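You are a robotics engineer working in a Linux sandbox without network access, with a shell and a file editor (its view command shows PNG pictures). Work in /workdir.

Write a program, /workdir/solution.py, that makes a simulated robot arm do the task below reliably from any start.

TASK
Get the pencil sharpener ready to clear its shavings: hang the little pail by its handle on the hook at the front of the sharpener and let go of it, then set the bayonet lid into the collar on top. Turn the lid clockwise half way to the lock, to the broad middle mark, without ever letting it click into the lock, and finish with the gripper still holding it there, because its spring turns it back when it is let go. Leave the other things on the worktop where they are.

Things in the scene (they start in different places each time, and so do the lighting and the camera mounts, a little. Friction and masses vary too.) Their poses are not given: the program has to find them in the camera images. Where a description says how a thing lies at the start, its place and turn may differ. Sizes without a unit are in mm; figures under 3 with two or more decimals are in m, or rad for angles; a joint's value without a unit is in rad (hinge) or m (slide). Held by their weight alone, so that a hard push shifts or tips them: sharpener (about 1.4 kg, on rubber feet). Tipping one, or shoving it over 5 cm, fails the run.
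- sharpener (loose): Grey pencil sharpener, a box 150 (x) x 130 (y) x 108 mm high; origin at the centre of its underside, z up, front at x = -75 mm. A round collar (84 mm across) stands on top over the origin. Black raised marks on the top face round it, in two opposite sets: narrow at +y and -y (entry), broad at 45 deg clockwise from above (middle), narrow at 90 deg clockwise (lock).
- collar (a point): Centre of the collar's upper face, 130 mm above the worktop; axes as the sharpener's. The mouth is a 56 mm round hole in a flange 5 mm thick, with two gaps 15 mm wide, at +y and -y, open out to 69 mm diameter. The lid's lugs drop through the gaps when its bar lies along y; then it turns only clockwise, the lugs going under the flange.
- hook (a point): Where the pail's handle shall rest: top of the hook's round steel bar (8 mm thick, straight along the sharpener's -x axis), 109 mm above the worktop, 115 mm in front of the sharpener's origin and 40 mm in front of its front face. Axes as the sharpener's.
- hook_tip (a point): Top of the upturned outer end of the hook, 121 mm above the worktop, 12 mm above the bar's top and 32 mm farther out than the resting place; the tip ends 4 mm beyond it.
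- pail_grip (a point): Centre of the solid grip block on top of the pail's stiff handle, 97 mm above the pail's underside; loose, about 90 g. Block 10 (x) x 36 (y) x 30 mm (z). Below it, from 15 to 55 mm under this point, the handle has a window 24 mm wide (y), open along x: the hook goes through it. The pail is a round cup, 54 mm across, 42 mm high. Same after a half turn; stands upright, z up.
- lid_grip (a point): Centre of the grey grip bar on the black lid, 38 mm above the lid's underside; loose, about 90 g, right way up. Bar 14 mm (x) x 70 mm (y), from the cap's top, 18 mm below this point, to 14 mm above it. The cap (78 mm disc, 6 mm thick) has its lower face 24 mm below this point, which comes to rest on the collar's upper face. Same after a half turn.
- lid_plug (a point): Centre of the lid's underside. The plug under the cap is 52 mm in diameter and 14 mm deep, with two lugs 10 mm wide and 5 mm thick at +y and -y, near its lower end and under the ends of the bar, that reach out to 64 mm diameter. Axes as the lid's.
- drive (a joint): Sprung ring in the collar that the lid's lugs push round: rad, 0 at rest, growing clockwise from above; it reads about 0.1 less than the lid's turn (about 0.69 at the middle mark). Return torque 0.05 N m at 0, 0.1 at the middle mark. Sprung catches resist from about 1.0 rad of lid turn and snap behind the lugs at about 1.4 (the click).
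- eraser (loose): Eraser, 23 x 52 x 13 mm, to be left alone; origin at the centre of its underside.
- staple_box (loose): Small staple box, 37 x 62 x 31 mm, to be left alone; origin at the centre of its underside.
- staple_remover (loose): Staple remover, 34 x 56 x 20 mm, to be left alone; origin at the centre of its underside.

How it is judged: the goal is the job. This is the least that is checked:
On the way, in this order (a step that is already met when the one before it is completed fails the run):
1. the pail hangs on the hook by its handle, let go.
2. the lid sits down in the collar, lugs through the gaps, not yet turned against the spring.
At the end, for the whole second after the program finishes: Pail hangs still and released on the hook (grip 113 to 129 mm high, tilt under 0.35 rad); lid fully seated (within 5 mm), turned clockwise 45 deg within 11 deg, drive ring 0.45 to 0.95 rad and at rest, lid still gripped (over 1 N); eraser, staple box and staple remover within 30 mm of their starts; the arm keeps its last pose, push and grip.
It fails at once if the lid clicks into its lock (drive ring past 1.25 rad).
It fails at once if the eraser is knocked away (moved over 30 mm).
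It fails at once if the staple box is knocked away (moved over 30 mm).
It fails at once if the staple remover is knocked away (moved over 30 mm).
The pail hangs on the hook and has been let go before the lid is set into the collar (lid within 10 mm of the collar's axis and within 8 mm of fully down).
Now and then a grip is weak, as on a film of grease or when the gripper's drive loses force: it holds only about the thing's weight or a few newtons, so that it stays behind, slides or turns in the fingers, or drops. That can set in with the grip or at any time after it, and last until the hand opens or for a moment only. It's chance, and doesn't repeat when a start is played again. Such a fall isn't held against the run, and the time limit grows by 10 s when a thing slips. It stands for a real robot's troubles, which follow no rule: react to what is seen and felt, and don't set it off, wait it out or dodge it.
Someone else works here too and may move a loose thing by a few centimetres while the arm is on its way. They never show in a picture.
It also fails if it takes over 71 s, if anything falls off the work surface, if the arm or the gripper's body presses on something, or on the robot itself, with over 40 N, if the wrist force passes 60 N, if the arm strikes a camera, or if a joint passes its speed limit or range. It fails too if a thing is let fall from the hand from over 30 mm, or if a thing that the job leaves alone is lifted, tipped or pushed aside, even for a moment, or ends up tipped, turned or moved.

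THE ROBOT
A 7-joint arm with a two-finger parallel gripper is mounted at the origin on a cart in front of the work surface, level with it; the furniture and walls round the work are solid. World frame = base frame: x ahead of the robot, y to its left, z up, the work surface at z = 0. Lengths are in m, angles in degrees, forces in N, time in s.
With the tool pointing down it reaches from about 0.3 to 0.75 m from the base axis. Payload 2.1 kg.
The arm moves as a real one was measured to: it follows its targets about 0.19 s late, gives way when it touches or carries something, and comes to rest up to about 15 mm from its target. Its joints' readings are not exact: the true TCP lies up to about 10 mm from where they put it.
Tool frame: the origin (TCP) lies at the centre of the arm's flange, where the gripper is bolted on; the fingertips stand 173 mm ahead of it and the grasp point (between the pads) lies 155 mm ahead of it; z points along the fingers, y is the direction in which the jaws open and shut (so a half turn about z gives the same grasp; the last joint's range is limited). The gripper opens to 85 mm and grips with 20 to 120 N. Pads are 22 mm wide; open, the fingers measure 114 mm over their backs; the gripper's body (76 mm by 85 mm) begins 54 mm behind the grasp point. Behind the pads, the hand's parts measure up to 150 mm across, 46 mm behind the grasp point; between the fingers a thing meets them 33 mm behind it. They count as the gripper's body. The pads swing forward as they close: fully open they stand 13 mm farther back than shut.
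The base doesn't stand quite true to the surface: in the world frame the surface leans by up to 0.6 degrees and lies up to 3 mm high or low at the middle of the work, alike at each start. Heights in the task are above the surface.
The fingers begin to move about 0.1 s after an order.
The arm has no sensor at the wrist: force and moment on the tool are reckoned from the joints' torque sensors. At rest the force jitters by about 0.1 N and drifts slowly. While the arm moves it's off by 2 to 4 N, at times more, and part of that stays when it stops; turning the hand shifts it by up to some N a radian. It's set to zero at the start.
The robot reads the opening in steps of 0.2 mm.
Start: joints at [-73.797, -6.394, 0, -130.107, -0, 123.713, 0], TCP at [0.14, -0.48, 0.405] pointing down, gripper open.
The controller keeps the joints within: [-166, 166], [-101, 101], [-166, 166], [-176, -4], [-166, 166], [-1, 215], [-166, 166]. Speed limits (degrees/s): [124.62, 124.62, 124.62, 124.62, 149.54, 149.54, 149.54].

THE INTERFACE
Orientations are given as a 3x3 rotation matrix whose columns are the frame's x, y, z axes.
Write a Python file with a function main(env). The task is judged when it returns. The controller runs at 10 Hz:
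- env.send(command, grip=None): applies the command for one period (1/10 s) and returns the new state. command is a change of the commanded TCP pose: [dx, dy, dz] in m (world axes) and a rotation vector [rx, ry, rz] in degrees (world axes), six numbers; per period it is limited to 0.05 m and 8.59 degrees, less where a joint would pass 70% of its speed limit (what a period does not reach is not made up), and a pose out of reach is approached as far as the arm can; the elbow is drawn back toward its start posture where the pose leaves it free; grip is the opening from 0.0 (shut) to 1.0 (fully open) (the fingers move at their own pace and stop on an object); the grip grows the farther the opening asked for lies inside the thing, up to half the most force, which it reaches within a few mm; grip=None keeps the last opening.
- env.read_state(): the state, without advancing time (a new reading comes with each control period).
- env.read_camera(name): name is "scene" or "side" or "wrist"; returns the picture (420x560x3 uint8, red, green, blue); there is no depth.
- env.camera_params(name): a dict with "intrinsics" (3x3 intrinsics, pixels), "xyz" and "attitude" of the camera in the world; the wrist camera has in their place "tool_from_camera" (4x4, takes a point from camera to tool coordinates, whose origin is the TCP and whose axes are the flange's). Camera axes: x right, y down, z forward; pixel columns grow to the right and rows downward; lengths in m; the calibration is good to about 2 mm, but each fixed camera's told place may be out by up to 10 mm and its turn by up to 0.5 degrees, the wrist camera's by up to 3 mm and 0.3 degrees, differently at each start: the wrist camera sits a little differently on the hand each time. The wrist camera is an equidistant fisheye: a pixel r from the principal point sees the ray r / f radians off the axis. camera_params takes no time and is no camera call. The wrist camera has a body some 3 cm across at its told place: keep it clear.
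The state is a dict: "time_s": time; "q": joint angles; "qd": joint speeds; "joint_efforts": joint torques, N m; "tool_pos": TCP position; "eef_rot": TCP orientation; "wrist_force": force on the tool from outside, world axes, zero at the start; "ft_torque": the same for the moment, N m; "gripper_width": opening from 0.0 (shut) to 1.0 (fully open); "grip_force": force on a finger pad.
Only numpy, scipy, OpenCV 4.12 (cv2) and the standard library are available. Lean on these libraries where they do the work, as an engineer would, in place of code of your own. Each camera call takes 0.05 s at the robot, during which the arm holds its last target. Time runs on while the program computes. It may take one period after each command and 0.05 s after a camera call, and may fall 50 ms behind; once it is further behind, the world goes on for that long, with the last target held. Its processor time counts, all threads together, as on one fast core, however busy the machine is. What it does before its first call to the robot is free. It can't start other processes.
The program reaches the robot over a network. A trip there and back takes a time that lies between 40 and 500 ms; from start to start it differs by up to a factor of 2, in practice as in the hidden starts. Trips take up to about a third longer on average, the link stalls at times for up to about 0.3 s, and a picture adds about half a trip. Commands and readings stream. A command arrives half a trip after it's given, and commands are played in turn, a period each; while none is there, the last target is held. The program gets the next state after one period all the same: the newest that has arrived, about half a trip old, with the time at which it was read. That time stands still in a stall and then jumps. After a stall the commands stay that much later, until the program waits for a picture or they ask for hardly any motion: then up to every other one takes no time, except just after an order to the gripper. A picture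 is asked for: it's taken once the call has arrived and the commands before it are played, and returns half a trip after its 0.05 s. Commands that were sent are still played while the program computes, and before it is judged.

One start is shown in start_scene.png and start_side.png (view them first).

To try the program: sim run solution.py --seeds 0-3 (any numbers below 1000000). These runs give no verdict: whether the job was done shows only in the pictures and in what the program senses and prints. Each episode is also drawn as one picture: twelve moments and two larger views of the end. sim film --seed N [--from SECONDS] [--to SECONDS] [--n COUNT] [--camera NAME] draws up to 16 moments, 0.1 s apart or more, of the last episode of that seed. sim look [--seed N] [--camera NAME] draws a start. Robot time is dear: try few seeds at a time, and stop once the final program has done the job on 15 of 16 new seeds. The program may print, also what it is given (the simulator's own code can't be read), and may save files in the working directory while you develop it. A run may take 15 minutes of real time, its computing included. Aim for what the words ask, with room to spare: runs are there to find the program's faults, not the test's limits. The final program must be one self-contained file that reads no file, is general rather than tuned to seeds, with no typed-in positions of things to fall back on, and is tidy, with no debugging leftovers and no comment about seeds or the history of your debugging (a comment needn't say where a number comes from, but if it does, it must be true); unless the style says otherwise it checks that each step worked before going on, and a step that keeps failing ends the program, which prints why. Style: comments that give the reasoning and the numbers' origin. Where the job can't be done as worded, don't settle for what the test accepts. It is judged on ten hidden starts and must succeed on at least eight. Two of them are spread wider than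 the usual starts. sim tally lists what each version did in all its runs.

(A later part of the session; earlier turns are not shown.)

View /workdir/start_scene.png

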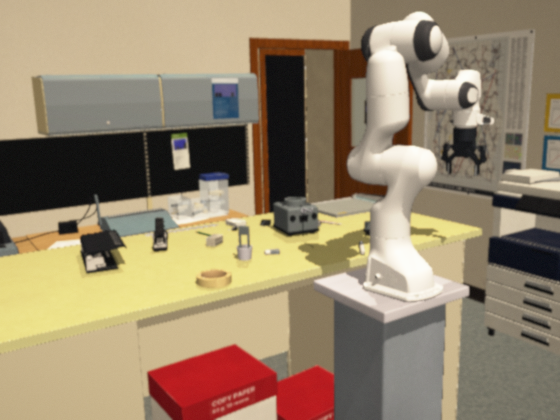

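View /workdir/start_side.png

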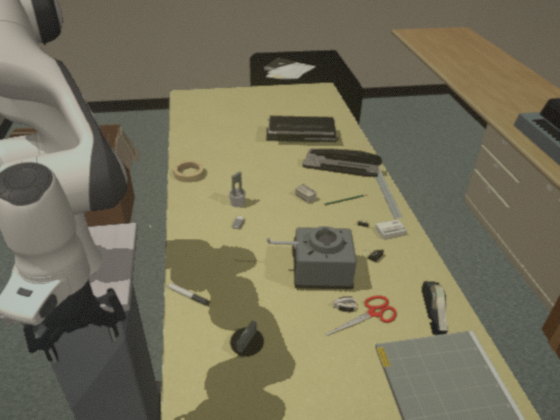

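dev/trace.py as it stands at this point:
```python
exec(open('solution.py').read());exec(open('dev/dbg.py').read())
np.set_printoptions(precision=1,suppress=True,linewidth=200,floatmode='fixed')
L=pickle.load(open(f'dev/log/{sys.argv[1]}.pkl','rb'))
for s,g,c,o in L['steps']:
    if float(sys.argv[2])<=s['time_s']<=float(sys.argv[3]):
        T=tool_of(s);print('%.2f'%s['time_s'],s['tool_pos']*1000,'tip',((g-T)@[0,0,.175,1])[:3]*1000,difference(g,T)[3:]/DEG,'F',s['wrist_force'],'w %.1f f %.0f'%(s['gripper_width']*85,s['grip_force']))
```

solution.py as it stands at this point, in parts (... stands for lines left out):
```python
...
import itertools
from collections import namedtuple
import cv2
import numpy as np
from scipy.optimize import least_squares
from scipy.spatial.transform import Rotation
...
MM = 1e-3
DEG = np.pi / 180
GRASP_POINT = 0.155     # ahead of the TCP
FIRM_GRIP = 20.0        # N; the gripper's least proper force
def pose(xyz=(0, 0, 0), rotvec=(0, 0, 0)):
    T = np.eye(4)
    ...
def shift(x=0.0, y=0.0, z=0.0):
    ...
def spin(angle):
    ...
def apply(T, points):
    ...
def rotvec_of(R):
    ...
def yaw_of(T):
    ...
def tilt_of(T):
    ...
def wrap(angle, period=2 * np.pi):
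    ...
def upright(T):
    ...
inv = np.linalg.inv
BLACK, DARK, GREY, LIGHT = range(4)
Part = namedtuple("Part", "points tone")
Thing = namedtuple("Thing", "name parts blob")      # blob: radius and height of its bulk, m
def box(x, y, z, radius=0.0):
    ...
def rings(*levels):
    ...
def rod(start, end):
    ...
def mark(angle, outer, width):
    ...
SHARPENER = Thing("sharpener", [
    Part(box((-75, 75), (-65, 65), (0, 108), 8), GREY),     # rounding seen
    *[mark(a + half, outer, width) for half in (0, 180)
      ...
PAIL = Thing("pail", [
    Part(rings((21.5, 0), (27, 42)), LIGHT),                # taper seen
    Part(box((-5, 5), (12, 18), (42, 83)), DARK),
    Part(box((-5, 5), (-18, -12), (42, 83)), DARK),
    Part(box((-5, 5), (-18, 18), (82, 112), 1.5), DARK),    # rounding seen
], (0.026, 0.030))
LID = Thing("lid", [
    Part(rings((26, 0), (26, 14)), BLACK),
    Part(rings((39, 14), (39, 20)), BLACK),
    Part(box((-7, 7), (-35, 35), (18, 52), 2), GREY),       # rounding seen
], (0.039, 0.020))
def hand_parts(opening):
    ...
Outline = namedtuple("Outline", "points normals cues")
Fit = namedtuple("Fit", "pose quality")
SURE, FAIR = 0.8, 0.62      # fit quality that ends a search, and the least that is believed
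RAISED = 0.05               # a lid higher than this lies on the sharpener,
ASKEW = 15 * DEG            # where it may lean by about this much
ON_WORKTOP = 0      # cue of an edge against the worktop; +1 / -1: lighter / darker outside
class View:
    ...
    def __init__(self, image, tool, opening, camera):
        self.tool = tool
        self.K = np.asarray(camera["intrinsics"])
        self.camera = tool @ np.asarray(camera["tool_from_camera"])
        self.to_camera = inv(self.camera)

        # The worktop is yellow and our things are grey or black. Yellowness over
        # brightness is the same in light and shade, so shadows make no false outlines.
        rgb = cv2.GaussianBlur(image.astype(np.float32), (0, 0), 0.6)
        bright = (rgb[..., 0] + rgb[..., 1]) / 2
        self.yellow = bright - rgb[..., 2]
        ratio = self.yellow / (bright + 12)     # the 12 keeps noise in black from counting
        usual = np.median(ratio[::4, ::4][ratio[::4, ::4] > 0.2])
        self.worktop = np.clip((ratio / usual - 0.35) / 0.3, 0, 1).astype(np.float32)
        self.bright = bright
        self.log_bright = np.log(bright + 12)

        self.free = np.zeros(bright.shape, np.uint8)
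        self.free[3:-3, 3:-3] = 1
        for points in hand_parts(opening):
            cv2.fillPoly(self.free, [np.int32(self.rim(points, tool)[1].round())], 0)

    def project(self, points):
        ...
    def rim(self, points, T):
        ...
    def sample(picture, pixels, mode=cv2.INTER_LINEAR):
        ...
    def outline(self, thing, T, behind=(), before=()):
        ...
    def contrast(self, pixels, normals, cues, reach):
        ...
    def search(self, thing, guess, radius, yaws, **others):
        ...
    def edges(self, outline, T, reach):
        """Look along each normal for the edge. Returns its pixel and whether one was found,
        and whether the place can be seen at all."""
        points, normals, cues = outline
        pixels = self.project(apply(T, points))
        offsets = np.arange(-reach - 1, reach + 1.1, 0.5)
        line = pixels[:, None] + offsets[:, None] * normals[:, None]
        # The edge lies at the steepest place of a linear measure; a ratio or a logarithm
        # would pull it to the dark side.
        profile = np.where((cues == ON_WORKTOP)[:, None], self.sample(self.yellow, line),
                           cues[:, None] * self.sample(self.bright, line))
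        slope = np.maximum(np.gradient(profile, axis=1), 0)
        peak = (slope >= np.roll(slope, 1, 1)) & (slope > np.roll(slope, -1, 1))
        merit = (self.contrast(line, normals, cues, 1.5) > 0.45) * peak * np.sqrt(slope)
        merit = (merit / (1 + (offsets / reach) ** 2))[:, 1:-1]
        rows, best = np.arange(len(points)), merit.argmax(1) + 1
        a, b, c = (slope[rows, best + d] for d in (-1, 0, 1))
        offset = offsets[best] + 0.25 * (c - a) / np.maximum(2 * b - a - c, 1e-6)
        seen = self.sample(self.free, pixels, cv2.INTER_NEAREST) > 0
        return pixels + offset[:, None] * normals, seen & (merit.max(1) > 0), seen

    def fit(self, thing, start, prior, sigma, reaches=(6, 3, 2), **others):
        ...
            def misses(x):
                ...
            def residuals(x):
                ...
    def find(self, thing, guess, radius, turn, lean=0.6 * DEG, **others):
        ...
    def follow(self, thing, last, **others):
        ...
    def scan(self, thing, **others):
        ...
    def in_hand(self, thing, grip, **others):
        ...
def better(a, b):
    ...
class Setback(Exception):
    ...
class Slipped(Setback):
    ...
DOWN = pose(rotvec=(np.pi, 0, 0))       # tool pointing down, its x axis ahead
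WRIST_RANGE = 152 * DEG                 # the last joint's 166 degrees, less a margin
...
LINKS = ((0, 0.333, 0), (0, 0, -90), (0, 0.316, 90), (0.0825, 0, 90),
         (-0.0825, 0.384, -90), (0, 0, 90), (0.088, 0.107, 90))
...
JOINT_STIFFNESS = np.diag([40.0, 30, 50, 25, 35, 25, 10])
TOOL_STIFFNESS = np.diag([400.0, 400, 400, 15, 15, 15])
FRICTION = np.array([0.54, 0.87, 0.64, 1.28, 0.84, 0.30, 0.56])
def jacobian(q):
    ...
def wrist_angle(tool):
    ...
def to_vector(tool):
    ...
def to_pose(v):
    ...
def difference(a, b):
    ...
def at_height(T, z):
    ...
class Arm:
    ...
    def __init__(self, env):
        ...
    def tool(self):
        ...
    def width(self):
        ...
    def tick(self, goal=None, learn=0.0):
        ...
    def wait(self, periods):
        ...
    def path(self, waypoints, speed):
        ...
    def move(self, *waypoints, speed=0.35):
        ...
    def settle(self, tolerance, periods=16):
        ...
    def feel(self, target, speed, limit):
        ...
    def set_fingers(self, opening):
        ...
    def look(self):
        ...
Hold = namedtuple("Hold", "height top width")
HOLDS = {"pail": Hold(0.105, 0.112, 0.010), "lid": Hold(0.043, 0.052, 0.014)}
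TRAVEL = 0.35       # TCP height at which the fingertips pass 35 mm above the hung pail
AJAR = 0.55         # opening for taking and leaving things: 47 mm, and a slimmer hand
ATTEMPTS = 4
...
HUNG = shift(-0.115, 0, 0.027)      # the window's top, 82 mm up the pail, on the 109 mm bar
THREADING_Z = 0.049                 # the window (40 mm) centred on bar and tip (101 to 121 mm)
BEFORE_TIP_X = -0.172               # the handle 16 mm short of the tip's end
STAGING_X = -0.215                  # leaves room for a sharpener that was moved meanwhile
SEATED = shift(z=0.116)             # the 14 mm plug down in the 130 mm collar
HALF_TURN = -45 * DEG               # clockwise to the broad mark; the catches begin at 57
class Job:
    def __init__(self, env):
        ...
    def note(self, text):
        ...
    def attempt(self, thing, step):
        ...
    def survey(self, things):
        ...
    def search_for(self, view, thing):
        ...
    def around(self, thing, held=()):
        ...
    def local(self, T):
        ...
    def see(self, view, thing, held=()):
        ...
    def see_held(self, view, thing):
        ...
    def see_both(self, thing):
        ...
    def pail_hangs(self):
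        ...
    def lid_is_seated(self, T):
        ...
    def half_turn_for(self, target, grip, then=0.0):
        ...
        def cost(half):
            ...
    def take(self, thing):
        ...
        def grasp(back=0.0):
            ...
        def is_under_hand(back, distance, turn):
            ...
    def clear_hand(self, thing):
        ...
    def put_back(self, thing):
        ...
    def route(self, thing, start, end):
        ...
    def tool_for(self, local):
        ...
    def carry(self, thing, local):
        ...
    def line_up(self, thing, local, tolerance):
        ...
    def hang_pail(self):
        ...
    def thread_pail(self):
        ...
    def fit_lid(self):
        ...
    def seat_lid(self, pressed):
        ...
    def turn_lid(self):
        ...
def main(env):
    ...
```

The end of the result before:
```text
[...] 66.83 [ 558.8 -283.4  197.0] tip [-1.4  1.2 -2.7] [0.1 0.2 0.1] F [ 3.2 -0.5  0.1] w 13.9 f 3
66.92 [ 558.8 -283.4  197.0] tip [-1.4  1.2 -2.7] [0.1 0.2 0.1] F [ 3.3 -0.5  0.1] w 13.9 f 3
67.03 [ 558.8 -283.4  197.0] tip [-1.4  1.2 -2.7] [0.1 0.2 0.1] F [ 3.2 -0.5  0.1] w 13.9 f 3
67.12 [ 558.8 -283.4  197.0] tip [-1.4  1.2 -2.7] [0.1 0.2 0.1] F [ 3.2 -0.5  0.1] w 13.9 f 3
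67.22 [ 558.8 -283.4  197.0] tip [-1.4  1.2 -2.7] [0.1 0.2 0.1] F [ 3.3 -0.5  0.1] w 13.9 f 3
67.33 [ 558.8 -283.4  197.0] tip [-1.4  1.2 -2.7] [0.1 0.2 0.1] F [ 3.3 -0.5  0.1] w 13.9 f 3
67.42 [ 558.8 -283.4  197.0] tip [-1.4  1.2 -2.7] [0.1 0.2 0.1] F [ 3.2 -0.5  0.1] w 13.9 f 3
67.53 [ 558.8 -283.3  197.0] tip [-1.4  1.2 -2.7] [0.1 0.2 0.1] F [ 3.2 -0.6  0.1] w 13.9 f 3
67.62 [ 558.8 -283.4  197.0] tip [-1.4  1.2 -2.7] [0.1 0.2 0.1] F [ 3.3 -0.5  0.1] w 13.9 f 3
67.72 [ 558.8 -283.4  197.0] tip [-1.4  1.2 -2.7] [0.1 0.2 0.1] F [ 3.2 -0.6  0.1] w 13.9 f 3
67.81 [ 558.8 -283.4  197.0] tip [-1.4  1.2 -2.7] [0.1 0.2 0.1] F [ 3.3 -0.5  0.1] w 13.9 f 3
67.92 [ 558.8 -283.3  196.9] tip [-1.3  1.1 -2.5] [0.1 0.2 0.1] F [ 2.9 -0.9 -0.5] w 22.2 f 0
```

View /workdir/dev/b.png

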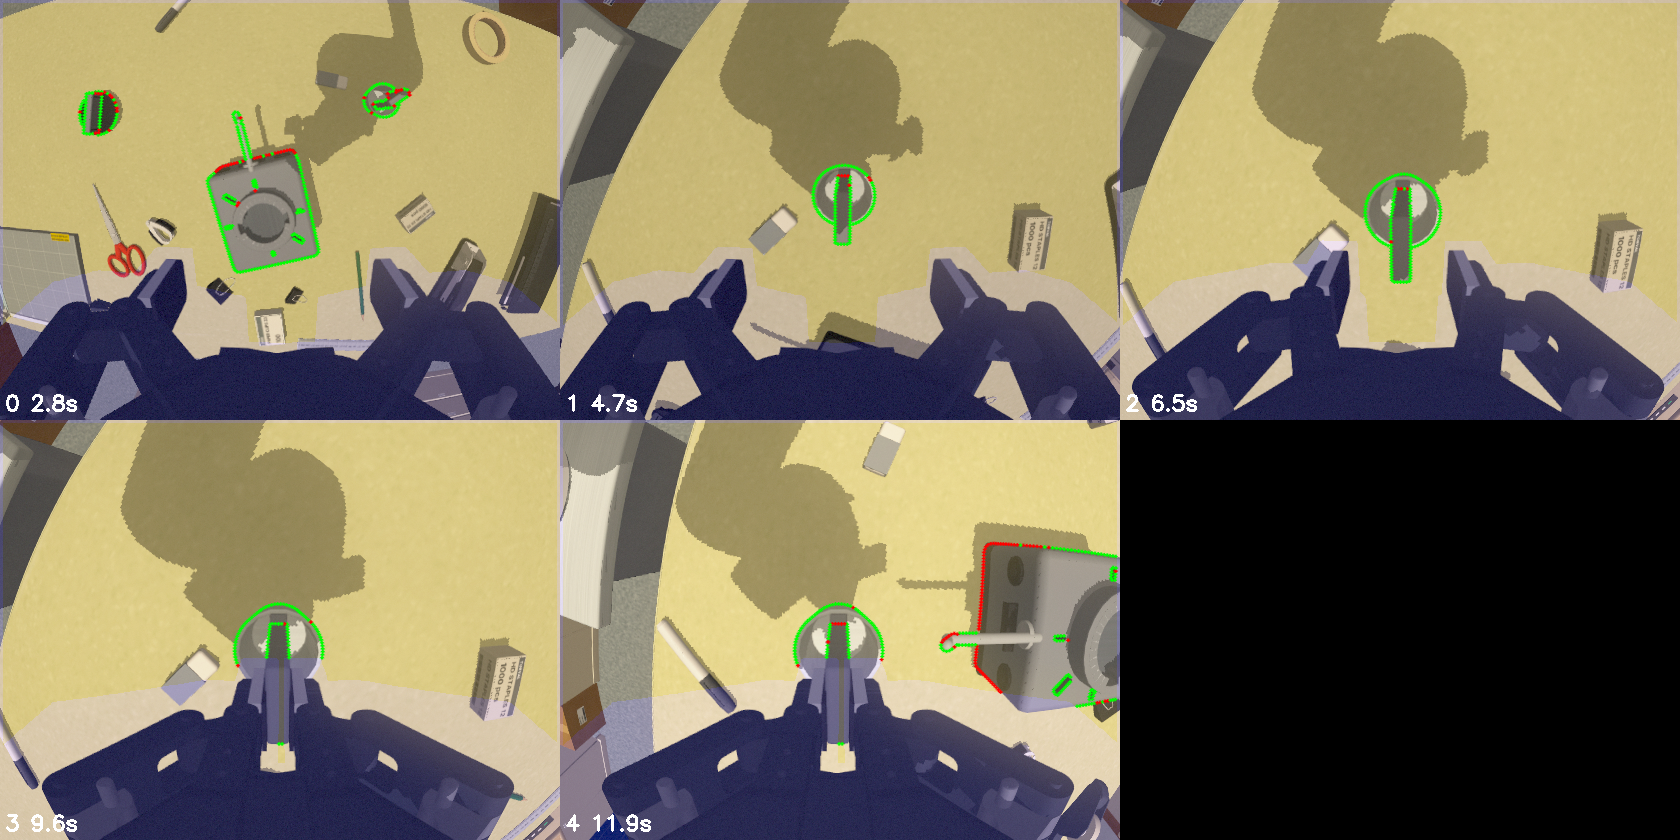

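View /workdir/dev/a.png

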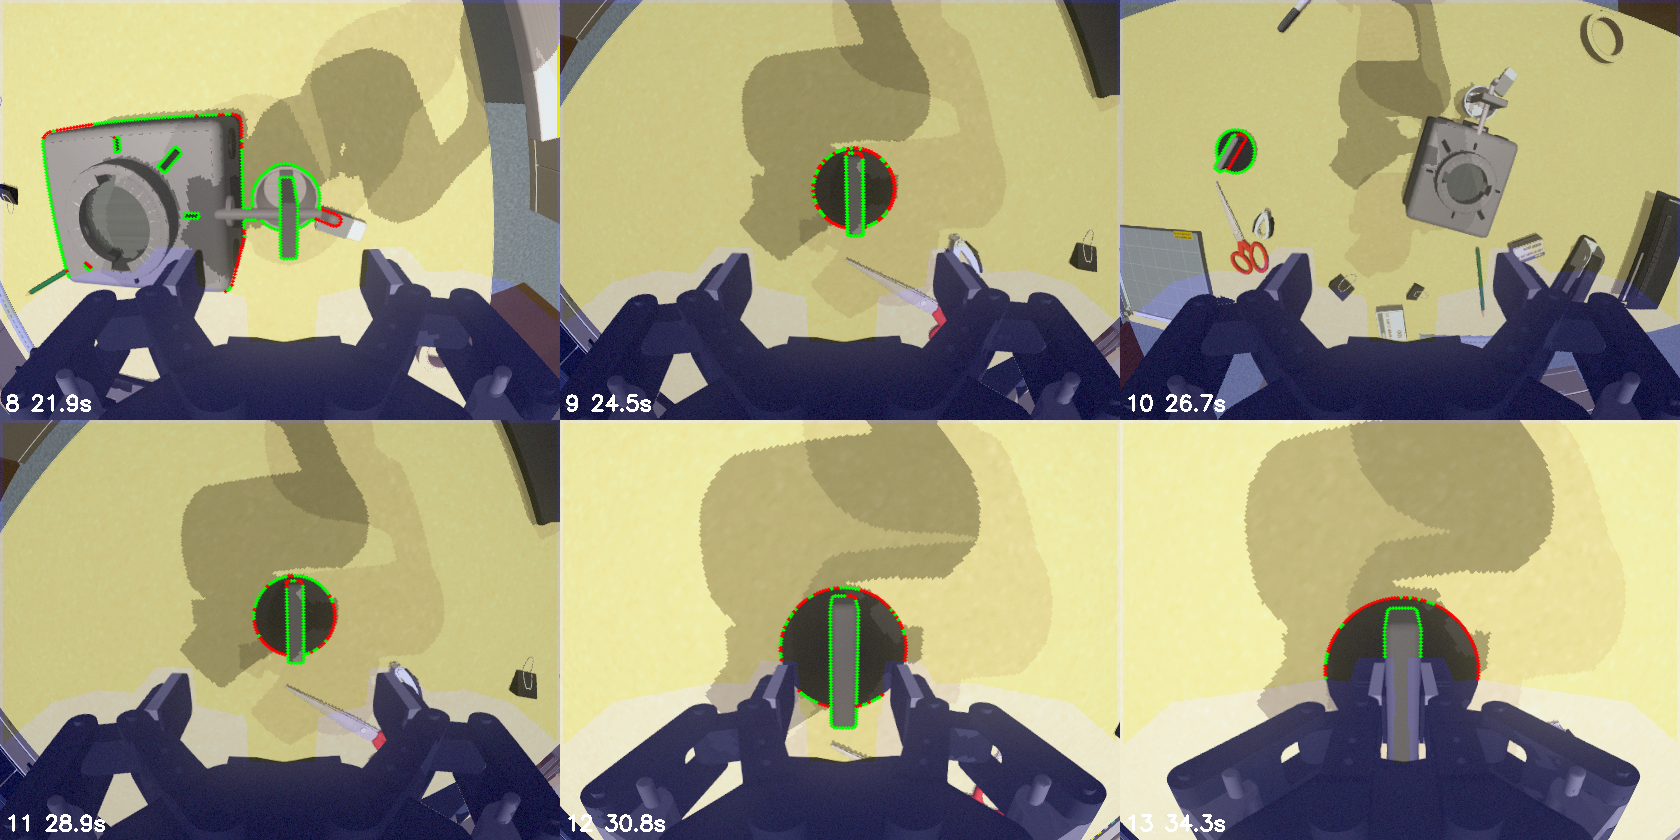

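```bash
cd /workdir; cat > dev/t2.py <<'E'
exec(open('solution.py').read());exec(open('dev/dbg.py').read())
O=[]
for k,i,pts in [(79360,4,[(470,200),(435,160),(420,170),(407,170),(380,100),(250,80),(150,370),(430,370)]),(67636,13,[(240,210),(285,210),(200,210),(300,140),(100,100),(150,370),(430,370)]),(67636,8,[(100,160),(230,180),(270,150),(300,90),(150,50),(280,380)])]:
    L=pickle.load(open(f'dev/log/{k}.pkl','rb'));im,s=L['pics'][i];v=View(im,tool_of(s),s['gripper_width'],L['cam'])
    print(k,[im[y-1:y+2,x-1:x+2].mean((0,1)).round().astype(int).tolist() for x,y in pts])
    g=lambda a:cv2.cvtColor(np.uint8(np.clip(a,0,255)),cv2.COLOR_GRAY2BGR)
    O+=[im[...,::-1],g(v.yellow*3),g(v.yellow/(v.bright+12)*500)]
sheet(O,'dev/a.png')
E
python3 dev/t2.py
```

View /workdir/dev/a.png

```text
79360 [[56, 53, 47], [60, 55, 42], [128, 112, 59], [130, 114, 59], [221, 198, 107], [124, 109, 57], [16, 17, 18], [36, 34, 30]]
67636 [[26, 25, 20], [73, 69, 67], [166, 151, 83], [138, 125, 69], [236, 229, 133], [17, 18, 18], [27, 28, 26]]
67636 [[138, 132, 129], [24, 23, 22], [122, 111, 60], [208, 200, 116], [223, 216, 124], [18, 17, 15]]
```

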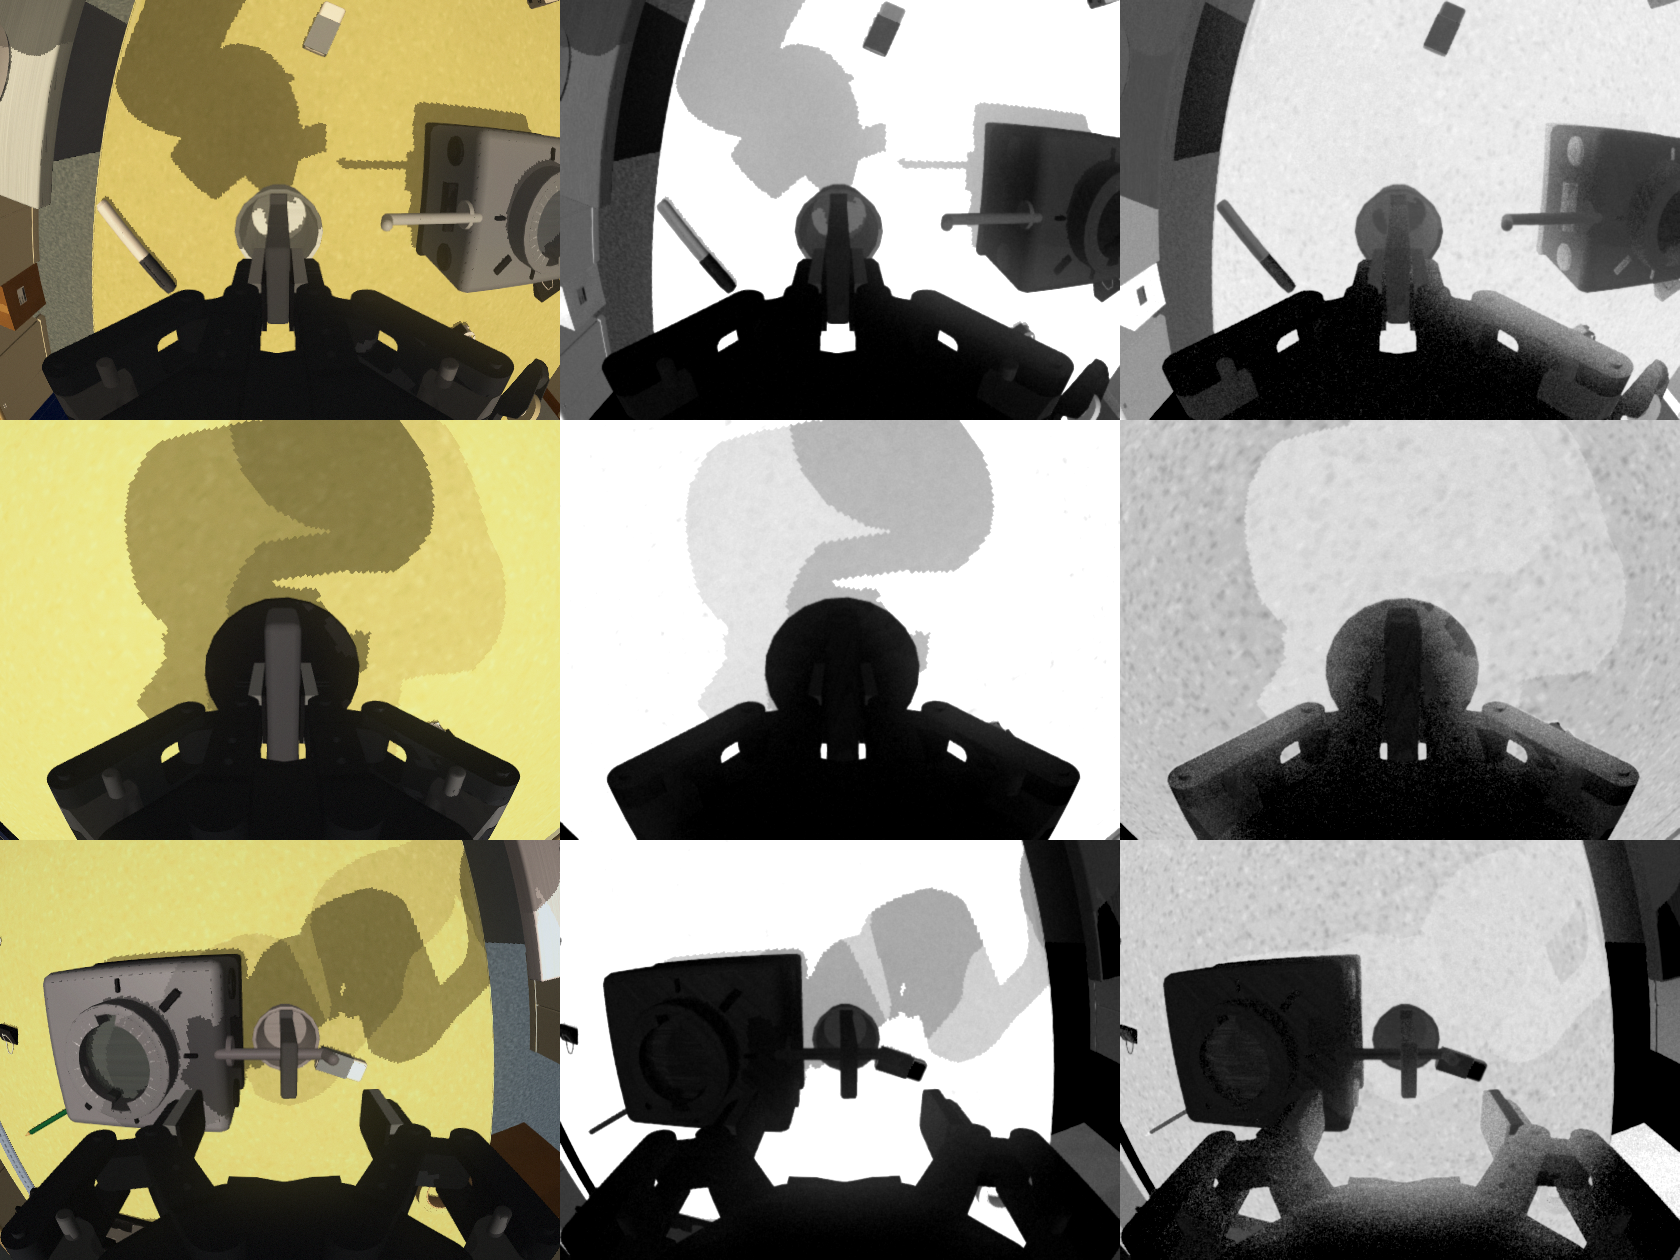

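```bash
cd /workdir; python3 - <<'E'
s=open('solution.py').read()
a=s.index("        rgb = cv2.GaussianBlur(image"); b=s.index("        self.free = np.zeros")
s=s[:a]+'''        rgb = cv2.GaussianBlur(image.astype(np.float32), (0, 0), 0.6)
        self.bright = (rgb[..., 0] + rgb[..., 1]) / 2
        self.log_bright = np.log(self.bright + 12)      # the 12 keeps noise in black from counting
        # The lens spreads up to a fifth of the worktop's yellow over its dark neighbours.
        # Taking that much off does no harm where there is less.
        rgb -= 0.2 * cv2.blur(cv2.blur(rgb, (41, 41)), (41, 41))
        level = np.maximum((rgb[..., 0] + rgb[..., 1]) / 2, 0)
        self.yellow = level - np.maximum(rgb[..., 2], 0)
        ratio = self.yellow / (level + 12)
        usual = np.median(ratio[::4, ::4][ratio[::4, ::4] > 0.2])
        self.worktop = np.clip((ratio / usual - 0.4) / 0.35, 0, 1).astype(np.float32)

'''+s[b:]
s=s.replace("self.contrast(line, normals, cues, 1.5) > 0.45","self.contrast(line, normals, cues, 2) > 0.35")
open('solution.py','w').write(s)
E
cat > dev/replay.py <<'E'
exec(open('solution.py').read());exec(open('dev/dbg.py').read())
import glob
TH={t.name:t for t in(SHARPENER,PAIL,LID)};W=[]
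for f in sorted(glob.glob('dev/log/*.pkl')):
    L=pickle.load(open(f,'rb'));out=[];vs={}
    for k,fn,n,T,q,dt,oth,a in L['fits']:
        im,s=L['pics'][k]
        if k not in vs: vs[k]=View(im,tool_of(s),s['gripper_width'],L['cam'])
        v=vs[k];o={q:[(TH[x],T) for x,T in w] for q,w in oth.items()}
        r=getattr(v,fn)(TH[n],*a,**o);d=np.linalg.norm((r.pose-T)[:3,3])*1000
        out.append('%s%d:%d%s'%(n[0],k,r.quality*100,'(%.0fmm)'%d if d>1.5 else ''));W.append((r.quality,f,k,v,im,TH[n],r.pose,o))
    if len(sys.argv)<2: print(f[8:-4],' '.join(out))
W.sort(key=lambda w:w[0]);seen=set();O=[]
for q,f,k,v,im,th,T,o in W:
    if (f,th.name) in seen: continue
    seen.add((f,th.name));g=draw(v,im,[(th,T,o)],480);cv2.putText(g,'%s %d %.2f'%(f[8:-4],k,q),(5,470),0,.7,(255,255,255),2);O.append(g)
    if len(O)==12: break
sheet(O,'dev/a.png',4)
E
python3 dev/replay.py; n=$(ls pics/look_* | wc -l); for s in $(seq 5 34); do sim look --seed $s --camera wrist; done >/dev/null; python3 -c "
import cv2,numpy as np
I=[cv2.resize(cv2.imread(f'pics/look_{i}.png'),None,fx=.55,fy=.55) for i in range($n+1,$n+31)]
cv2.imwrite('dev/b.png',np.vstack([np.hstack(I[k:k+6]) for k in range(0,30,6)]))
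"
```

View /workdir/dev/a.png

View /workdir/dev/b.png

```text
Traceback (most recent call last):
  File "/workdir/dev/replay.py", line 8, in <module>
    if k not in vs: vs[k]=View(im,tool_of(s),s['gripper_width'],L['cam'])
                          ~~~~^^^^^^^^^^^^^^^^^^^^^^^^^^^^^^^^^^^^^^^^^^^
  File "<string>", line 174, in __init__
NameError: name 'bright' is not defined. Did you mean: 'self.bright'?
```

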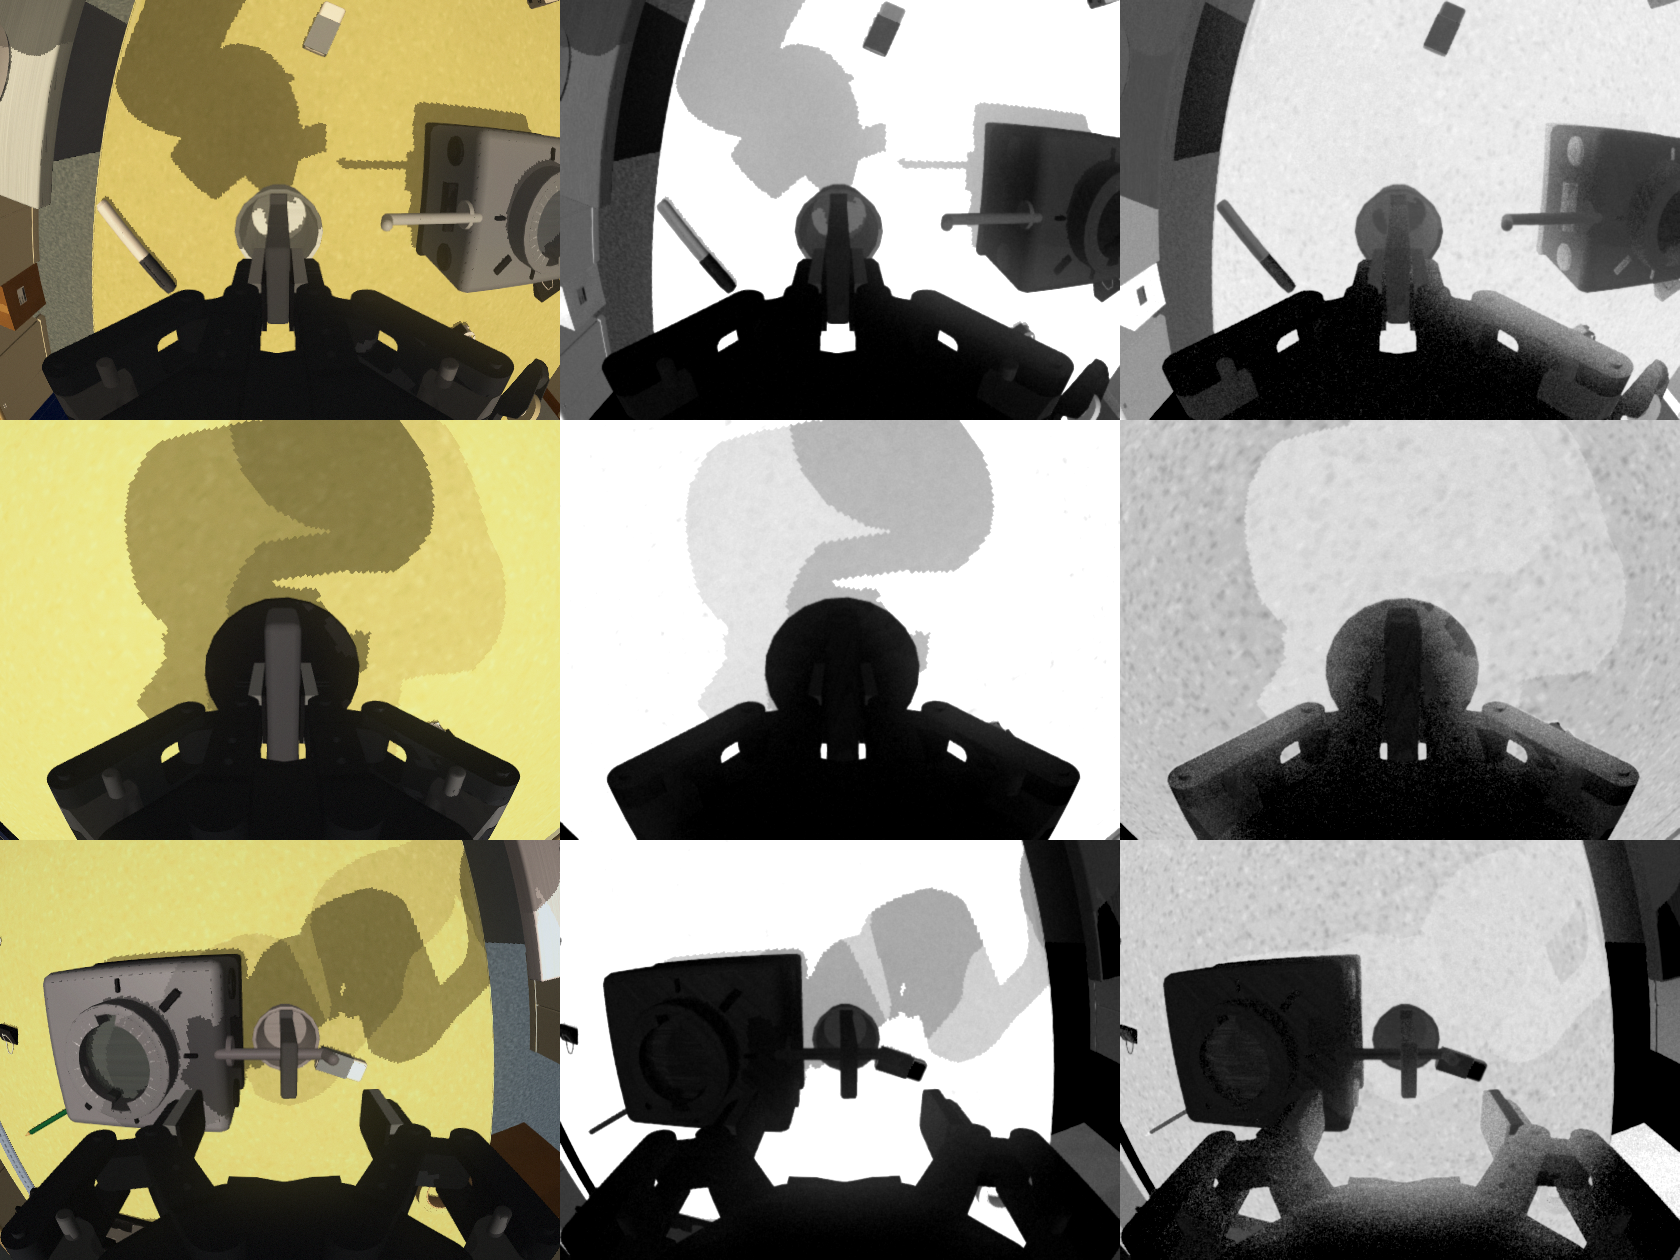

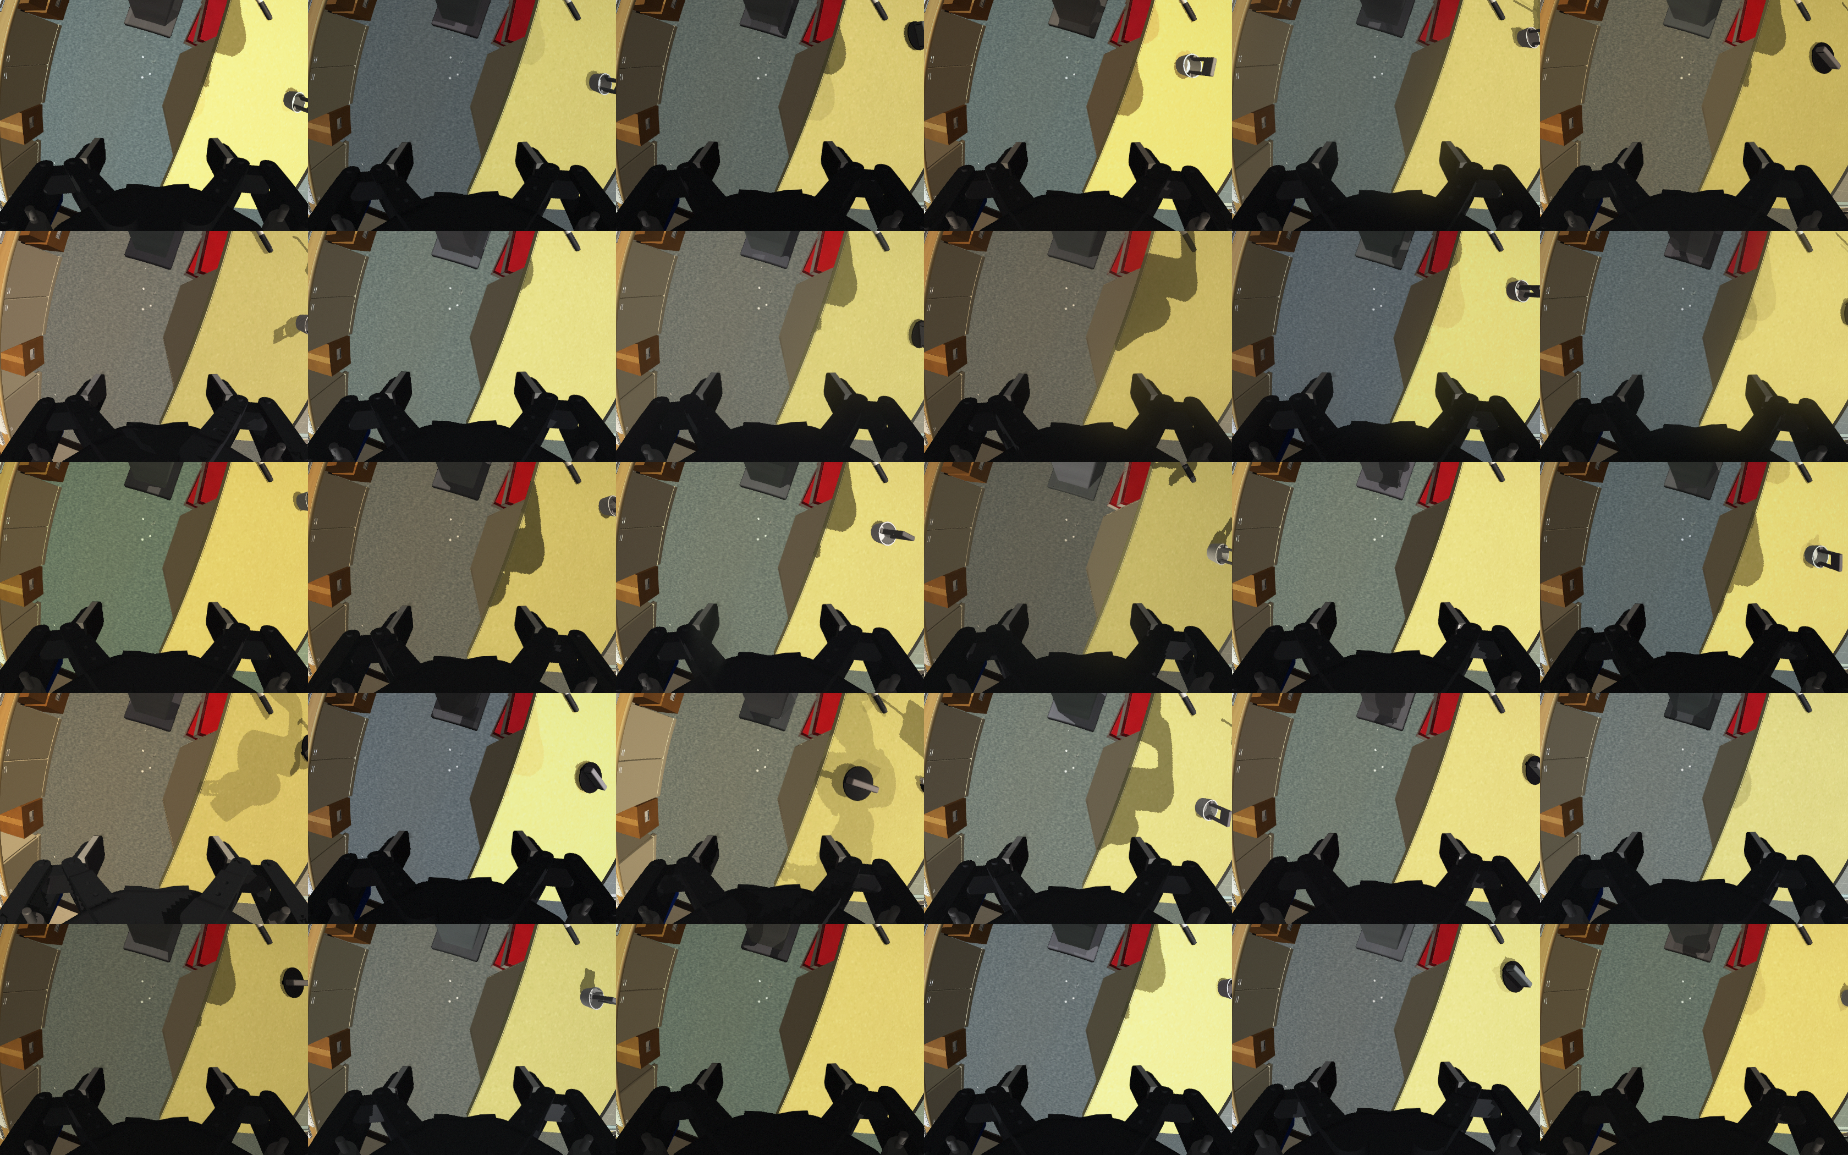

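```bash
cd /workdir; python3 - <<'E'
s=open('solution.py').read()
s=s.replace("np.zeros(bright.shape","np.zeros(level.shape")
a=s.index("        level = np.maximum(("); b=s.index("        self.free = np.zeros")
s=s[:a]+'''        level, blue = np.maximum((rgb[..., 0] + rgb[..., 1]) / 2, 0), np.maximum(rgb[..., 2], 0)
        # The light's colour varies: balance it so that the worktop has the 52 % of blue that
        # it shows in white light. The ratio is then near 0.45 on it and near 0 on grey.
        share = (blue / (level + 1))[::4, ::4][level[::4, ::4] > 40]
        self.yellow = level - blue * np.float32(0.52 / np.median(share[share < 0.7]))
        self.worktop = np.clip((self.yellow / (level + 12) - 0.17) / 0.16, 0, 1)

'''+s[b:]
open('solution.py','w').write(s)
E
python3 dev/replay.py
```

View /workdir/dev/a.png

```text
41527 s0:95 p0:96 l0:97 p1:96 p2:97 p3:93 p4:97 s4:87 p5:96 s5:91 p6:94 s6:82 p7:96 s7:78 s8:84 p8:88 l9:97 l10:97 l11:98 l12:96 s12:95 l13:96 s13:93 l14:97 s14:95 l15:99 s15:93
4184 s0:97 p0:95 l0:94 p1:95 p2:93 p3:94 p4:94 s4:88 p5:92 s5:78 p6:94 s6:76 p7:93 s7:80 s8:68 p8:89 l9:99 l10:99 l11:100 l12:99 s12:75 l13:98 s13:75 l14:96 s14:74 l15:99 s15:74 l16:99 s16:96
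67636 s0:90 p0:91 l0:81 p1:93 p2:89 p3:89 p4:90 s4:83 p5:92 s5:85 p6:93 s6:82 p7:90 s7:80 s8:79 p8:100 l9:97 l9:97 l10:83 l11:97 l12:96 l13:100 l14:95 l15:98 l16:100(2mm) l17:97 l18:98 l19:100 l20:97 l21:97
79360 s0:98 p0:95 l0:91 p1:98 p2:100 p3:98 p4:97 s4:64 p5:95 p6:99 p7:96 p8:95 s8:67 p9:98 p10:99 p11:97 p12:96 s12:66 p13:98 p14:99 p15:97 p16:97 s16:65
98178 s0:95 p0:92 l0:89 p1:86 p2:99 p3:97 p4:93 p5:93 s5:86 p6:93 s6:84 p7:96 s7:90 p8:95 s8:83 s9:79 p9:99 l10:100 l11:99 l12:99 l13:92 s13:96 l14:89 s14:96 l15:95 s15:92 l16:100 s16:98
```

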